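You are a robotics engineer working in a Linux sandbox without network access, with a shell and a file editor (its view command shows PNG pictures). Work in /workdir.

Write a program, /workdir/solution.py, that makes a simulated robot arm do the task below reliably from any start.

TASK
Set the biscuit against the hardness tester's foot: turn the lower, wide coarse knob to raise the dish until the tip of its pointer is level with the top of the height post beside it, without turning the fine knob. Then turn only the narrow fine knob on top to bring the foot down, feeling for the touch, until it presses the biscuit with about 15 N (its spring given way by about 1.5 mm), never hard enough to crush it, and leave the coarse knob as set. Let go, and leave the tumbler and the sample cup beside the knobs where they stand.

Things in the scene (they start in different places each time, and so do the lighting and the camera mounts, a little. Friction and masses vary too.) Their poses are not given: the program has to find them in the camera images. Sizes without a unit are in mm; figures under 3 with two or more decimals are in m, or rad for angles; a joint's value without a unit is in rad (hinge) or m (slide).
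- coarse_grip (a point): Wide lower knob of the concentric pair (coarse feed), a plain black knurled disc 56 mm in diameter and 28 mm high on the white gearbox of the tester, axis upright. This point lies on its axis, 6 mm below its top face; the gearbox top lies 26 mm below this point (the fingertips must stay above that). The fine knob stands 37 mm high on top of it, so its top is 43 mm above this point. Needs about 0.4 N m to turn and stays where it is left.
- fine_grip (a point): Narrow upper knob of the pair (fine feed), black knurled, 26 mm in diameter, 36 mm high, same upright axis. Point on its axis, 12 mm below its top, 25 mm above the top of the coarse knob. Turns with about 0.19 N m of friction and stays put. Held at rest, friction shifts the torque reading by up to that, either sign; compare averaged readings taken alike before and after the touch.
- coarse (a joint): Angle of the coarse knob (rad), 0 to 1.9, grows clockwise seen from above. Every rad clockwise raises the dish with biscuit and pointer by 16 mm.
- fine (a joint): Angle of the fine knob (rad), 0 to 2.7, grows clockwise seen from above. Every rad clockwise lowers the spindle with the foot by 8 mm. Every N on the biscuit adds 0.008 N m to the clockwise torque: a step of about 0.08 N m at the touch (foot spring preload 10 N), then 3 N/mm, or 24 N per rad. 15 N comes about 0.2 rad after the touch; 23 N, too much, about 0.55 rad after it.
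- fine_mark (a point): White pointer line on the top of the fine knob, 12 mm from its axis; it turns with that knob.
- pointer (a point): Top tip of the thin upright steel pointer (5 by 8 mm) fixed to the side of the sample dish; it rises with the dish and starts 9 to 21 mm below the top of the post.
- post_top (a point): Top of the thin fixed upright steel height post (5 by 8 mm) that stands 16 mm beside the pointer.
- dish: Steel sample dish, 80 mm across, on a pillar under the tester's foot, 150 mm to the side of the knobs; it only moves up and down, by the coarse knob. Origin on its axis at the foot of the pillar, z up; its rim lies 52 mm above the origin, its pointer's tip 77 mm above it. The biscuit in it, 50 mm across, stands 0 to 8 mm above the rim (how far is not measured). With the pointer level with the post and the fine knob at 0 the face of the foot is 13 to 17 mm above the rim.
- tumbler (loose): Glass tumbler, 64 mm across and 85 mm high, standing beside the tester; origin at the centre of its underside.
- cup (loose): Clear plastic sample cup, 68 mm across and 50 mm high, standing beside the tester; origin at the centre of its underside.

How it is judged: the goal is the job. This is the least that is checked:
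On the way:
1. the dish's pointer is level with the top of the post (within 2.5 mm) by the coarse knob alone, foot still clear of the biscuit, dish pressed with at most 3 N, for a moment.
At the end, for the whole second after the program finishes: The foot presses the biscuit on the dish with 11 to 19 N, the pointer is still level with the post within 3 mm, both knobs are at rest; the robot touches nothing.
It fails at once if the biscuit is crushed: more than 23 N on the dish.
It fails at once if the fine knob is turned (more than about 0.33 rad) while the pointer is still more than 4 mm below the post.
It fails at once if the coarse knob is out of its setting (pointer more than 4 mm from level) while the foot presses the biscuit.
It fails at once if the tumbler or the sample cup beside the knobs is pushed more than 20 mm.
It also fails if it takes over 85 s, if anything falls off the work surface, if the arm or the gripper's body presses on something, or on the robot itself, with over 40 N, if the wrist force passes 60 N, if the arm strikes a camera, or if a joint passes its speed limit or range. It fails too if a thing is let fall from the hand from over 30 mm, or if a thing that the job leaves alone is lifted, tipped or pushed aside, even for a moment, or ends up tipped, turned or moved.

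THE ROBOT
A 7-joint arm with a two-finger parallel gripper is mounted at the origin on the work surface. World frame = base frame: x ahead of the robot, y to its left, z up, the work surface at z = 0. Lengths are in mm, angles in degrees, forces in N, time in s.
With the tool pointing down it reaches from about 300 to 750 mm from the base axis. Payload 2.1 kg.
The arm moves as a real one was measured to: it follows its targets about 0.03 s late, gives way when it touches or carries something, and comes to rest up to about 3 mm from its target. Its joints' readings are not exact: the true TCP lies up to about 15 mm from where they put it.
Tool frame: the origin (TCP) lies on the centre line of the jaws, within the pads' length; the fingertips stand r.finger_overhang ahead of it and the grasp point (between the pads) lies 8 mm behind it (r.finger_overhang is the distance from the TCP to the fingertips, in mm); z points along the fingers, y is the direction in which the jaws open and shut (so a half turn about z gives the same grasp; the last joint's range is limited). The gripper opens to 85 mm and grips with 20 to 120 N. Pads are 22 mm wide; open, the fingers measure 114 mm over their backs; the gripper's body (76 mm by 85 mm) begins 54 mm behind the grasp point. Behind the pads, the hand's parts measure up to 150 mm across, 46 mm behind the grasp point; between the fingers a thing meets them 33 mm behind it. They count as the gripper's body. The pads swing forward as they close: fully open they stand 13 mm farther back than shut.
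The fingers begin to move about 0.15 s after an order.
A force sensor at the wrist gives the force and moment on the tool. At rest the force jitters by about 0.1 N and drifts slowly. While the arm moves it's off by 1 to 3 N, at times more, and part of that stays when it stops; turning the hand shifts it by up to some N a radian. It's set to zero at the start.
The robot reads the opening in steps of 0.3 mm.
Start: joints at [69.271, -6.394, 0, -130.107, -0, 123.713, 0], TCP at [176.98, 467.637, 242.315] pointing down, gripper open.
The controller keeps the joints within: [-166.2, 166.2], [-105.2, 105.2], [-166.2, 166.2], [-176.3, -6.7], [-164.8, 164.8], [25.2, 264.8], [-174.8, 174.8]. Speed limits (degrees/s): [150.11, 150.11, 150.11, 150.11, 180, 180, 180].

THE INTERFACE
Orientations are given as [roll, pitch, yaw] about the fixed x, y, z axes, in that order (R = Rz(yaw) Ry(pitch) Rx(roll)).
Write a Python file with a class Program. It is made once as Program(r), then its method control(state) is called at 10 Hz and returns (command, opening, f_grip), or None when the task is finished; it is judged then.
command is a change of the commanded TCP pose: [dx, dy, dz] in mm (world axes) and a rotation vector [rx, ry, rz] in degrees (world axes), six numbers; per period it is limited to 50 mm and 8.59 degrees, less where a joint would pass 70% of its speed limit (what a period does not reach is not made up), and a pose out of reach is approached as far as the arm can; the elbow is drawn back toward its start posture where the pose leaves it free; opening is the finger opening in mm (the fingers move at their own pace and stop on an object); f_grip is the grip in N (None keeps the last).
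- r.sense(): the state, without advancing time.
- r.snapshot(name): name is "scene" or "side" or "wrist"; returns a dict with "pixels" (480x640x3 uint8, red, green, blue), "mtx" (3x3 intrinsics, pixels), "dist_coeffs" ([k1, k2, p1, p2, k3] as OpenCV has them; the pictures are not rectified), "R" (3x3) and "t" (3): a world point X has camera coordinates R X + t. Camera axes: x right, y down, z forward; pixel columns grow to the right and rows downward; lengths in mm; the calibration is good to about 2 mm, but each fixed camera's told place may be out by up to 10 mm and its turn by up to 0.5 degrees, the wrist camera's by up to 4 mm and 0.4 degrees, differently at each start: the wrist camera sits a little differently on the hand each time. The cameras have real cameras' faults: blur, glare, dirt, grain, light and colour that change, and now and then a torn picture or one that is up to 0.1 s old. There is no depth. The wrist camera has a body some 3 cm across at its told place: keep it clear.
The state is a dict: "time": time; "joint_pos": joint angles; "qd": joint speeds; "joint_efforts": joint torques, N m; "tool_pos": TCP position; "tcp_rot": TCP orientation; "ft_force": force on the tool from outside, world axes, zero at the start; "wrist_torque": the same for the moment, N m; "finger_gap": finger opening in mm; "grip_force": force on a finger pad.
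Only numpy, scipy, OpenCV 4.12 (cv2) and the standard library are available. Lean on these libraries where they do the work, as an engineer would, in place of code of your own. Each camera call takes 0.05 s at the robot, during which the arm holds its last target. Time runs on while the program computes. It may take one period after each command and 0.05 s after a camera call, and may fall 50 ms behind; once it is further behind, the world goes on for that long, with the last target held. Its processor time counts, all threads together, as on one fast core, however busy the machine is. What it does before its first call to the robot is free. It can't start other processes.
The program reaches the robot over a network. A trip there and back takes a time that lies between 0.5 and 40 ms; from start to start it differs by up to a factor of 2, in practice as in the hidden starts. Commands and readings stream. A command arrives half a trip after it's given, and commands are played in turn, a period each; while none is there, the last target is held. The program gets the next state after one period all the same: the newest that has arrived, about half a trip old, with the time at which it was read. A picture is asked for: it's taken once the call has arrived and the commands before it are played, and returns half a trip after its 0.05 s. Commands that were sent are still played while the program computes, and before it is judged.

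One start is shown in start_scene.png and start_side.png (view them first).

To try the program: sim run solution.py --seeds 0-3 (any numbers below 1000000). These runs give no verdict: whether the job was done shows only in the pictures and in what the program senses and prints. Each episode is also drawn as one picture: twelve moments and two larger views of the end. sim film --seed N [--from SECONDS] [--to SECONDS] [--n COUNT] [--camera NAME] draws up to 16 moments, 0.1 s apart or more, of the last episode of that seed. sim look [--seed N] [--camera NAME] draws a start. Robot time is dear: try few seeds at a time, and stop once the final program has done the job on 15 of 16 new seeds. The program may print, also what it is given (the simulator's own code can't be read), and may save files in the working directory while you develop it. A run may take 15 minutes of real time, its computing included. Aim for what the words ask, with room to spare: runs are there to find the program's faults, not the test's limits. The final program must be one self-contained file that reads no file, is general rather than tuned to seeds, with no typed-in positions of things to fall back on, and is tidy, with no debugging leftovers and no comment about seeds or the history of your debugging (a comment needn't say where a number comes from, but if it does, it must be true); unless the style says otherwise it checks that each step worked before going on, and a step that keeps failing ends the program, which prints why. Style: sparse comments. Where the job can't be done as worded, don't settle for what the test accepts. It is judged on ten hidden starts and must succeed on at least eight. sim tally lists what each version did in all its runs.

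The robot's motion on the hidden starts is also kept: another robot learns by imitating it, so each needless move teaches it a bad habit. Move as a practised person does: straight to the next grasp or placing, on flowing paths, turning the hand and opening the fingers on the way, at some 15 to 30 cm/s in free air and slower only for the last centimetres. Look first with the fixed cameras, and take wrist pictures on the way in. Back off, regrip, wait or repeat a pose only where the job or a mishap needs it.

View /workdir/start_scene.png

View /workdir/start_side.png

```bash
cd /workdir; ls -la; sim --help; sim run --help; sim look --help; sim film --help; python3 -c "import sys; print(sys.version)"; nproc
```

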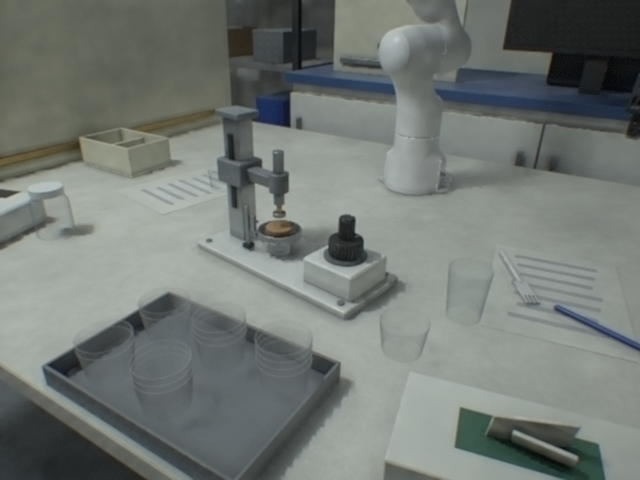

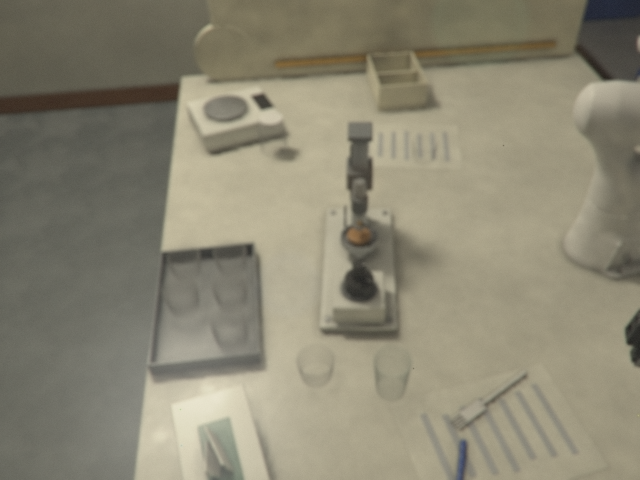

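```text
total 672
drwxr-xr-x  3 agent agent   4096 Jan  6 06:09 .
drwxr-xr-x 23 root  root    4096 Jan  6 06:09 ..
drwxr-xr-x  2 agent agent   4096 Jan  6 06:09 pics
-rw-r--r--  1 agent agent 344258 Jan  1  1970 start_scene.png
-rw-r--r--  1 agent agent 327137 Jan  1  1970 start_side.png
usage: sim [-h] {run,look,film,tally} ...

positional arguments:
  {run,look,film,tally}

options:
  -h, --help            show this help message and exit
usage: sim run [-h] [--seeds SEEDS] [--film] program

positional arguments:
  program

options:
  -h, --help     show this help message and exit
  --seeds SEEDS
  --film
usage: sim look [-h] [--seed SEED] [--camera CAMERA]

options:
  -h, --help       show this help message and exit
  --seed SEED
  --camera CAMERA
usage: sim film [-h] [--seed SEED] [--from START] [--to STOP] [--n N]
                [--camera CAMERA]

options:
  -h, --help       show this help message and exit
  --seed SEED
  --from START
  --to STOP
  --n N
  --camera CAMERA
3.13.15 (main, Aug  5 2026, 12:25:43) [GCC 15.3.0]
4
```

```bash
cd /workdir; for s in 0 1 2; do sim look --seed $s; done; sim look --seed 0 --camera wrist; ls pics; sim tally
```

```text
picture: /workdir/pics/look_1.png
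picture: /workdir/pics/look_2.png
picture: /workdir/pics/look_3.png
picture: /workdir/pics/look_4.png
look_1.png
look_2.png
look_3.png
look_4.png
no runs yet
```

View /workdir/pics/look_1.png

View /workdir/pics/look_2.png

View /workdir/pics/look_3.png

View /workdir/pics/look_4.png

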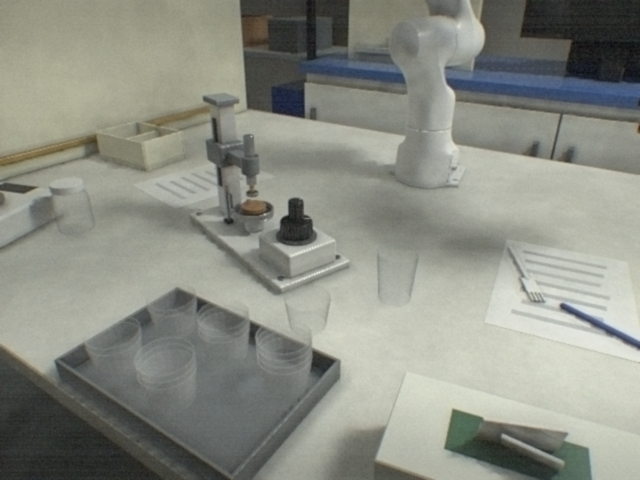

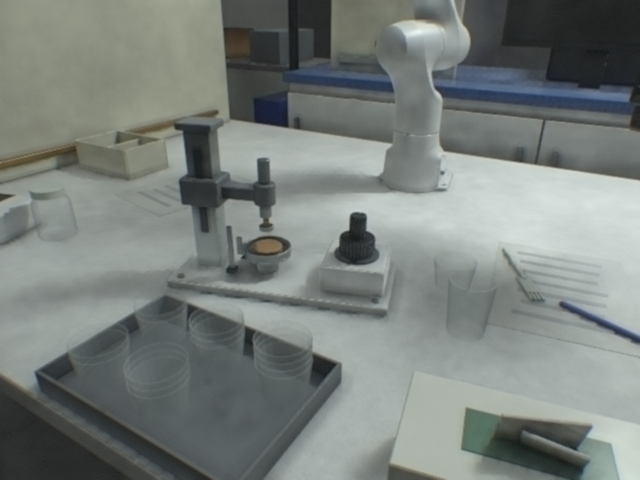

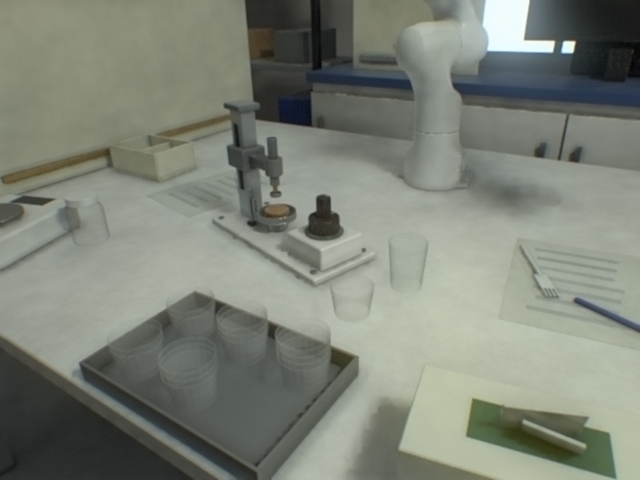

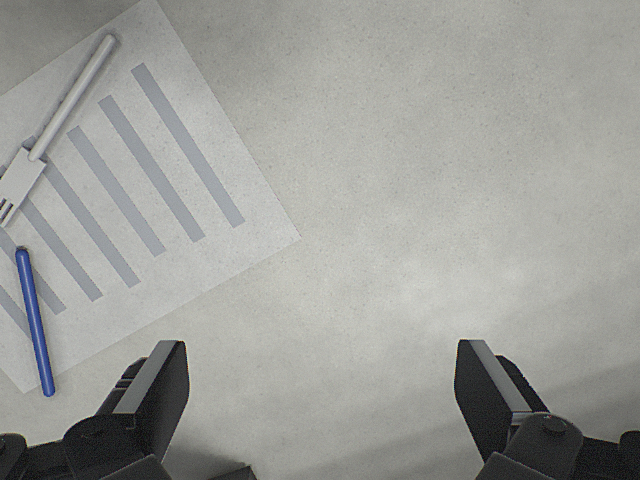

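```bash
cd /workdir; mkdir -p data dev; cat > dev/grab.py <<'E'
import numpy as np, pickle, os, time
class Program:
    def __init__(s, r):
        s.r=r
        d={'state':r.sense(),'oh':r.finger_overhang}
        for n in ('scene','side','wrist'):
            d[n]=[r.snapshot(n) for _ in range(3 if n!='wrist' else 1)]
        k=len([f for f in os.listdir('data') if f.startswith('g')])
        pickle.dump(d,open('data/g%02d.pkl'%k,'wb'))
        np.set_printoptions(precision=3,suppress=True)
        print(k,d['state'],d['oh'],dir(r))
        for n in ('scene','side','wrist'):
            c=d[n][0]; print(n,c.keys(),c['mtx'],c['dist_coeffs'],c['R'],-np.array(c['R']).T@c['t'])
    def control(s,st): return None
E
sim run dev/grab.py --seeds 0-1; ls data
```

```text
seed 0: ran (1.67 s)
  peaks (forces smoothed over 0.04 s; joint_speed as a share of its limit): {'wrist_N': 0.03, 'joint_speed': 0.0}
  printed:
    0 {'time': 0.0, 'joint_pos': array([  69.259,   -6.441,    0.   , -130.246,   -0.004,  123.738,
              0.   ]), 'qd': array([-0.12 , -0.068, -0.113,  0.01 ,  0.06 ,  0.194,  0.003]), 'joint_efforts': array([  0.082, -27.187,  -0.016,  23.621,   0.663,   2.589,   0.098]), 'tool_pos': array([176.798, 466.839, 241.66 ]), 'tcp_rot': array([179.997,   0.067,  69.261]), 'ft_force': array([0., 0., 0.]), 'wrist_torque': array([-0.002, -0.001, -0.003]), 'grip_force': 0.0, 'finger_gap': 85.39999999999999} 11.0 ['PlanningError', '__class__', '__delattr__', '__dict__', '__dir__', '__doc__', '__eq__', '__format__', '__ge__', '__getattribute__', '__getstate__', '__gt__', '__hash__', '__init__', '__init_subclass__', '__le__', '__lt__', '__module__', '__ne__', '__new__', '__reduce__', '__reduce_ex__', '__repr__', '__setattr__', '__sizeof__', '__str__', '__subclasshook__', '__weakref__', 'finger_overhang', 'sense', 'snapshot']
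    scene dict_keys(['pixels', 'mtx', 'dist_coeffs', 'R', 't']) [[485.467   0.    320.167]
     [  0.    485.467 236.7  ]
     [  0.      0.      1.   ]] [0.008 0.    0.    0.    0.   ] [[-0.55   0.835  0.011]
     [ 0.378  0.261 -0.888]
     [-0.745 -0.484 -0.46 ]] [1147.356  432.172  455.663]
    side dict_keys(['pixels', 'mtx', 'dist_coeffs', 'R', 't']) [[603.467   0.    337.5  ]
     [  0.    603.467 254.567]
     [  0.      0.      1.   ]] [-0.01  0.    0.    0.    0.  ] [[-0.997  0.08   0.019]
     [ 0.041  0.682 -0.73 ]
     [-0.071 -0.727 -0.683]] [657.728 869.863 875.057]
    wrist dict_keys(['pixels', 'mtx', 'dist_coeffs', 'R', 't']) [[461.42   0.   320.74]
     [  0.   461.4  245.12]
     [  0.     0.     1.  ]] [ 0.005 -0.047 -0.    -0.     0.032] [[-0.935  0.354  0.   ]
     [ 0.337  0.889  0.309]
     [ 0.109  0.289 -0.951]] [147.019 392.187 371.295]
seed 1: ran (1.67 s)
  peaks (forces smoothed over 0.04 s; joint_speed as a share of its limit): {'wrist_N': 0.03, 'joint_speed': 0.0}
  printed:
    1 {'time': 0.0, 'joint_pos': array([  69.259,   -6.441,    0.   , -130.246,   -0.004,  123.739,
             -0.   ]), 'qd': array([-0.101, -0.02 ,  0.132,  0.121,  0.076,  0.096,  0.04 ]), 'joint_efforts': array([  0.084, -27.172,  -0.009,  23.639,   0.677,   2.595,   0.098]), 'tool_pos': array([176.798, 466.839, 241.659]), 'tcp_rot': array([179.997,   0.067,  69.261]), 'ft_force': array([0., 0., 0.]), 'wrist_torque': array([ 0.003, -0.008,  0.002]), 'grip_force': 0.0, 'finger_gap': 85.39999999999999} 11.0 ['PlanningError', '__class__', '__delattr__', '__dict__', '__dir__', '__doc__', '__eq__', '__format__', '__ge__', '__getattribute__', '__getstate__', '__gt__', '__hash__', '__init__', '__init_subclass__', '__le__', '__lt__', '__module__', '__ne__', '__new__', '__reduce__', '__reduce_ex__', '__repr__', '__setattr__', '__sizeof__', '__str__', '__subclasshook__', '__weakref__', 'finger_overhang', 'sense', 'snapshot']
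    scene dict_keys(['pixels', 'mtx', 'dist_coeffs', 'R', 't']) [[485.467   0.    320.167]
     [  0.    485.467 236.7  ]
     [  0.      0.      1.   ]] [0.008 0.    0.    0.    0.   ] [[-0.517  0.856  0.009]
     [ 0.368  0.232 -0.9  ]
     [-0.773 -0.462 -0.435]] [1151.88   411.926  413.458]
    side dict_keys(['pixels', 'mtx', 'dist_coeffs', 'R', 't']) [[603.467   0.    337.5  ]
     [  0.    603.467 254.567]
     [  0.      0.      1.   ]] [-0.01  0.    0.    0.    0.  ] [[-0.993  0.115 -0.015]
     [ 0.09   0.681 -0.727]
     [-0.074 -0.723 -0.687]] [657.407 883.776 889.956]
    wrist dict_keys(['pixels', 'mtx', 'dist_coeffs', 'R', 't']) [[461.42   0.   320.74]
     [  0.   461.4  245.12]
     [  0.     0.     1.  ]] [ 0.005 -0.047 -0.    -0.     0.032] [[-0.935  0.354  0.   ]
     [ 0.337  0.889  0.309]
     [ 0.109  0.289 -0.951]] [147.026 392.183 371.295]
2 run
g00.pkl
g01.pkl
```

```bash
cd /workdir; sed -i 's/^        print(k.*/        print(k)/; /for n in (.scene.,.side.,.wrist.):$/{x;s/^/x/;/xx/{x;N;d};x}' dev/grab.py; cat dev/grab.py; sim run dev/grab.py --seeds 2-11 | grep -v peaks
cat > dev/crops.py <<'E'
import pickle,glob,cv2,numpy as np,sys
def proj(c,X):
    X=np.atleast_2d(X).astype(float)
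    return cv2.projectPoints(X,cv2.Rodrigues(np.array(c['R']))[0],np.array(c['t'],float),np.array(c['mtx']),np.array(c['dist_coeffs']))[0].reshape(-1,2)
for n in ('scene','side'):
    T=[]
    for f in sorted(glob.glob('data/g*.pkl')):
        d=pickle.load(open(f,'rb'));c=d[n][0]
        u,v=proj(c,[560,-20,80])[0].astype(int)
        im=c['pixels'][...,::-1]
        T.append(cv2.resize(cv2.getRectSubPix(np.ascontiguousarray(im),(260,240),(float(u),float(v))),None,fx=1.8,fy=1.8,interpolation=cv2.INTER_CUBIC))
    cv2.imwrite(f'pics/{n}_all.png',np.vstack([np.hstack(T[i:i+4]) for i in range(0,12,4)]))
E
python3 dev/crops.py
```

```text
import numpy as np, pickle, os, time
class Program:
    def __init__(s, r):
        s.r=r
        d={'state':r.sense(),'oh':r.finger_overhang}
        for n in ('scene','side','wrist'):
            d[n]=[r.snapshot(n) for _ in range(3 if n!='wrist' else 1)]
        k=len([f for f in os.listdir('data') if f.startswith('g')])
        pickle.dump(d,open('data/g%02d.pkl'%k,'wb'))
        np.set_printoptions(precision=3,suppress=True)
        print(k)
    def control(s,st): return None
seed 2: ran (1.68 s)
  printed:
    2
seed 3: ran (1.67 s)
  printed:
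    3
seed 4: ran (1.67 s)
  printed:
    5
seed 5: ran (1.67 s)
  printed:
    4
seed 6: ran (1.67 s)
  printed:
    6
seed 7: ran (1.67 s)
  printed:
    9
seed 8: ran (1.67 s)
  printed:
    8
seed 9: ran (1.67 s)
  printed:
    7
seed 10: ran (1.67 s)
  printed:
    10
seed 11: ran (1.67 s)
  printed:
    11
10 run
```

View /workdir/pics/scene_all.png

View /workdir/pics/side_all.png

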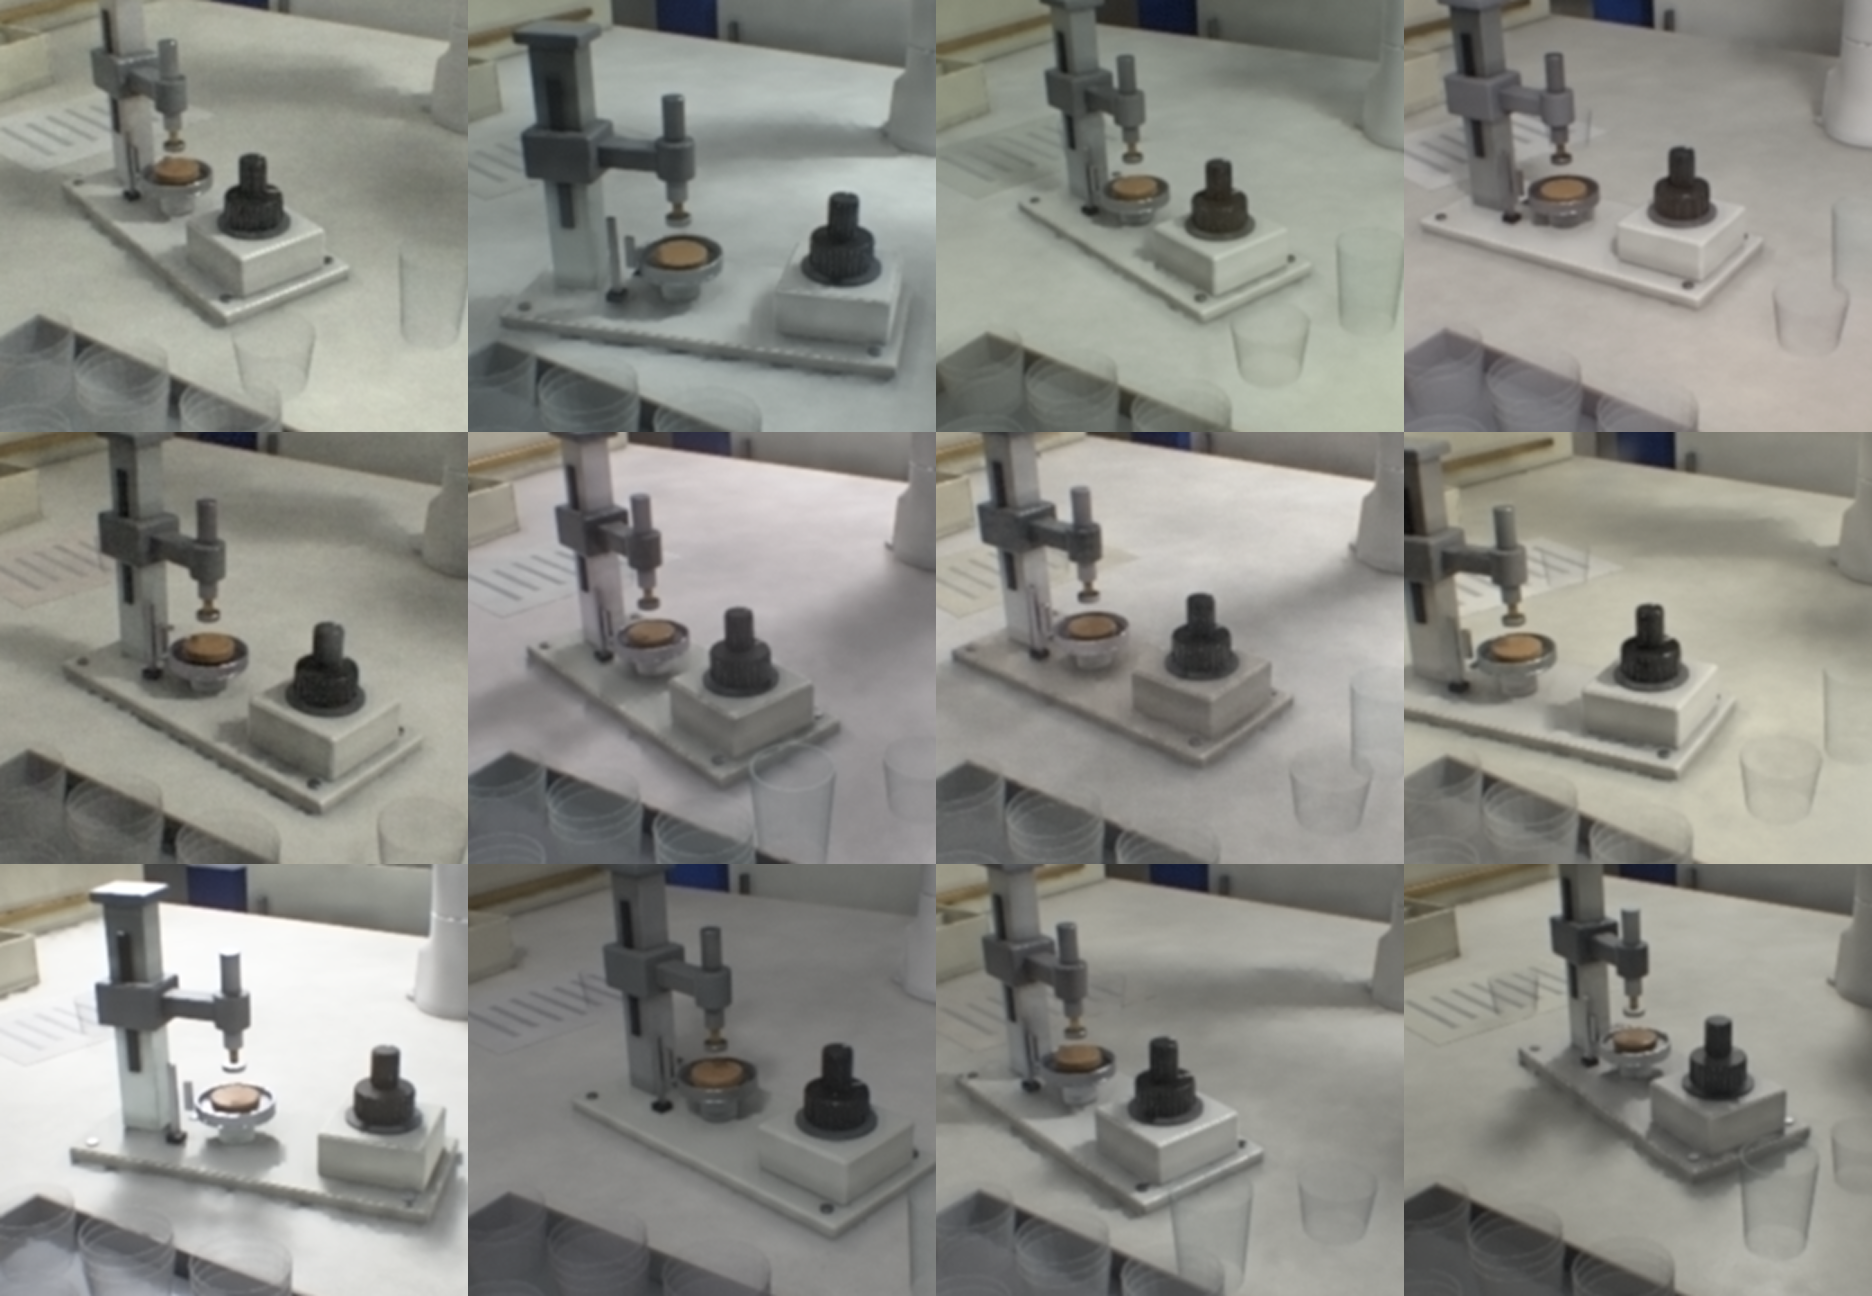

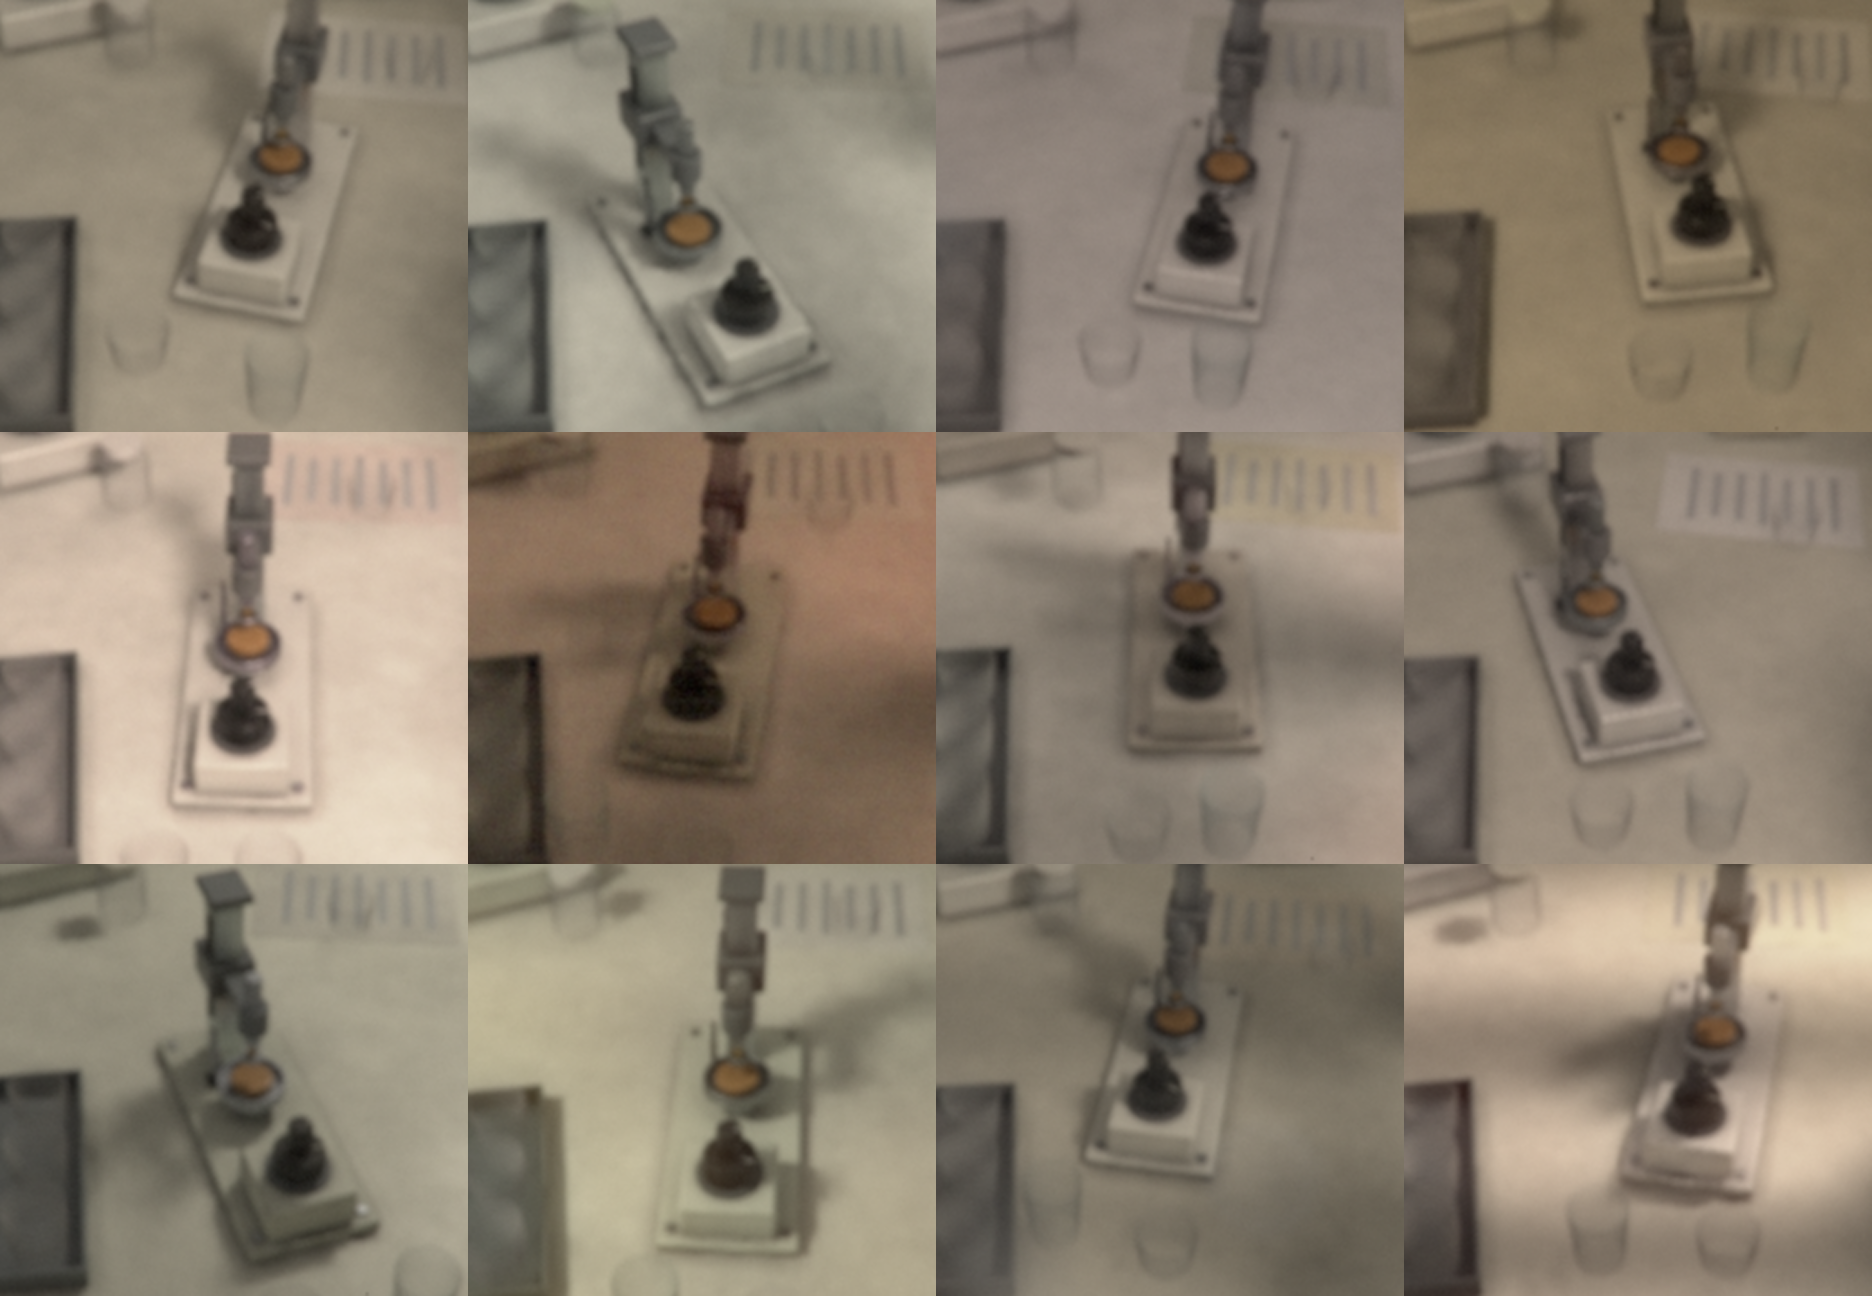

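```bash
cd /workdir; cat > dev/base.py <<'E'
import numpy as np, cv2
from scipy.spatial.transform import Rotation as Rot
class View:
    def __init__(s, c):
        s.img=np.ascontiguousarray(c['pixels']); s.K=np.array(c['mtx'],float); s.D=np.array(c['dist_coeffs'],float)
        s.R=np.array(c['R'],float); s.t=np.array(c['t'],float); s.eye=-s.R.T@s.t
    def project(s,X):
        X=np.asarray(X,float); P=X@s.R.T+s.t
        xy=P[...,:2]/P[...,2:]; r2=(xy**2).sum(-1,keepdims=True)
        xy=xy*(1+r2*(s.D[0]+r2*(s.D[1]+r2*s.D[4])))
        return xy*[s.K[0,0],s.K[1,1]]+s.K[:2,2]
    def ray(s,uv):
        p=cv2.undistortPoints(np.array(uv,float).reshape(1,1,2),s.K,s.D).ravel()
        d=s.R.T@[p[0],p[1],1]; return d/np.linalg.norm(d)
    def at_height(s,uv,z):
        d=s.ray(uv); return s.eye+d*(z-s.eye[2])/d[2]
def meet(views,uvs):
    A=[np.eye(3)-np.outer(d,d) for d in (v.ray(p) for v,p in zip(views,uvs))]
    X=np.linalg.solve(sum(A),sum(a@v.eye for a,v in zip(A,views)))
    return X,sum(np.linalg.norm(a@(X-v.eye)) for a,v in zip(A,views))
def blobs(score,sigma,n):
    g=cv2.GaussianBlur(score,(0,0),sigma)
    ring=cv2.GaussianBlur(score,(0,0),sigma*2.5)
    d=g-ring
    pk=(d==cv2.dilate(d,np.ones((15,15))))
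    v,u=np.nonzero(pk); o=np.argsort(-d[v,u])[:n]
    return [((u[i],v[i]),d[v[i],u[i]]) for i in o]
def find_tester(views):
    def pairs(f,sigma):
        B=[blobs(f(v.img.astype(np.float32)+8),sigma,12) for v in views]; out=[]
        for p,a in B[0]:
            for q,b in B[1]:
                X,e=meet(views,(p,q))
                if e<30 and 20<X[2]<160 and 300<np.hypot(*X[:2])<800: out.append((X,a*b,e))
        return out
    K=pairs(lambda i:-np.log(i.mean(2)),8); B=pairs(lambda i:np.log(i[...,0]/i[...,2]),5)
    c=[(k[1]*b[1],k,b) for k in K for b in B if abs(np.linalg.norm((k[0]-b[0])[:2])-150)<25]
    c.sort(key=lambda x:-x[0])
    return c
E
cat > dev/t1.py <<'E'
import sys,pickle,glob,time; sys.path.insert(0,'dev')
from base import *
np.set_printoptions(precision=1,suppress=True)
for f in sorted(glob.glob('data/g*.pkl')):
    d=pickle.load(open(f,'rb')); t=time.process_time()
    c=find_tester([View(d['scene'][0]),View(d['side'][0])]); t=time.process_time()-t
    s,k,b=c[0]; v=b[0]-k[0]
    print(f,len(c),k[0],b[0],'%.3f %.3f e %.1f %.1f L %.1f yaw %.1f t %.2f'%(k[1],b[1],k[2],b[2],np.hypot(*v[:2]),np.degrees(np.arctan2(v[1],v[0])),t),[round(x[0]/s,2) for x in c[1:3]])
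E
python3 dev/t1.py
```

```text
data/g00.pkl 1 [544.6  -5.5  83.9] [ 493.4 -145.3   65.2] 0.387 0.065 e 15.1 10.9 L 148.9 yaw -110.1 t 0.28 []
data/g01.pkl 1 [531.  106.1  71.8] [574.2 -38.2  44.7] 0.417 0.076 e 3.5 1.5 L 150.6 yaw -73.4 t 0.27 []
data/g02.pkl 1 [524.2  13.6  82.2] [ 480.  -130.5   55.2] 0.393 0.067 e 5.3 0.9 L 150.6 yaw -107.0 t 0.24 []
data/g03.pkl 1 [487.4 -19.3  77.1] [ 496.6 -168.8   53.4] 0.392 0.061 e 2.0 5.2 L 149.8 yaw -86.5 t 0.27 []
data/g04.pkl 1 [563.6  81.5  75.4] [539.5 -66.2  54.6] 0.463 0.071 e 10.0 6.9 L 149.6 yaw -99.3 t 0.24 []
data/g05.pkl 1 [577.9  38.1  81.3] [ 535.3 -104.9   60.9] 0.353 0.049 e 8.0 9.9 L 149.3 yaw -106.6 t 0.28 []
data/g06.pkl 1 [535.3   1.2  79. ] [ 519.  -152.6   49.3] 0.370 0.052 e 10.1 5.0 L 154.6 yaw -96.1 t 0.24 []
data/g07.pkl 1 [575.2   5.4  79.7] [ 602.7 -136.8   59.8] 0.436 0.060 e 14.3 11.1 L 144.9 yaw -79.0 t 0.27 []
data/g08.pkl 1 [509.7 110.8  68.3] [539.3 -35.   54.8] 0.378 0.031 e 9.8 14.9 L 148.8 yaw -78.5 t 0.24 []
data/g09.pkl 1 [545.9 112.7  84.8] [521.3 -29.8  69.6] 0.325 0.061 e 5.5 1.4 L 144.6 yaw -99.8 t 0.25 []
data/g10.pkl 1 [577.7 -13.9  76. ] [ 537.7 -159.5   56.8] 0.321 0.055 e 7.5 4.5 L 151.0 yaw -105.4 t 0.22 []
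data/g11.pkl 1 [506.2  31.6  78.7] [ 456.4 -109.7   62.4] 0.309 0.038 e 3.5 3.0 L 149.8 yaw -109.4 t 0.26 []
```

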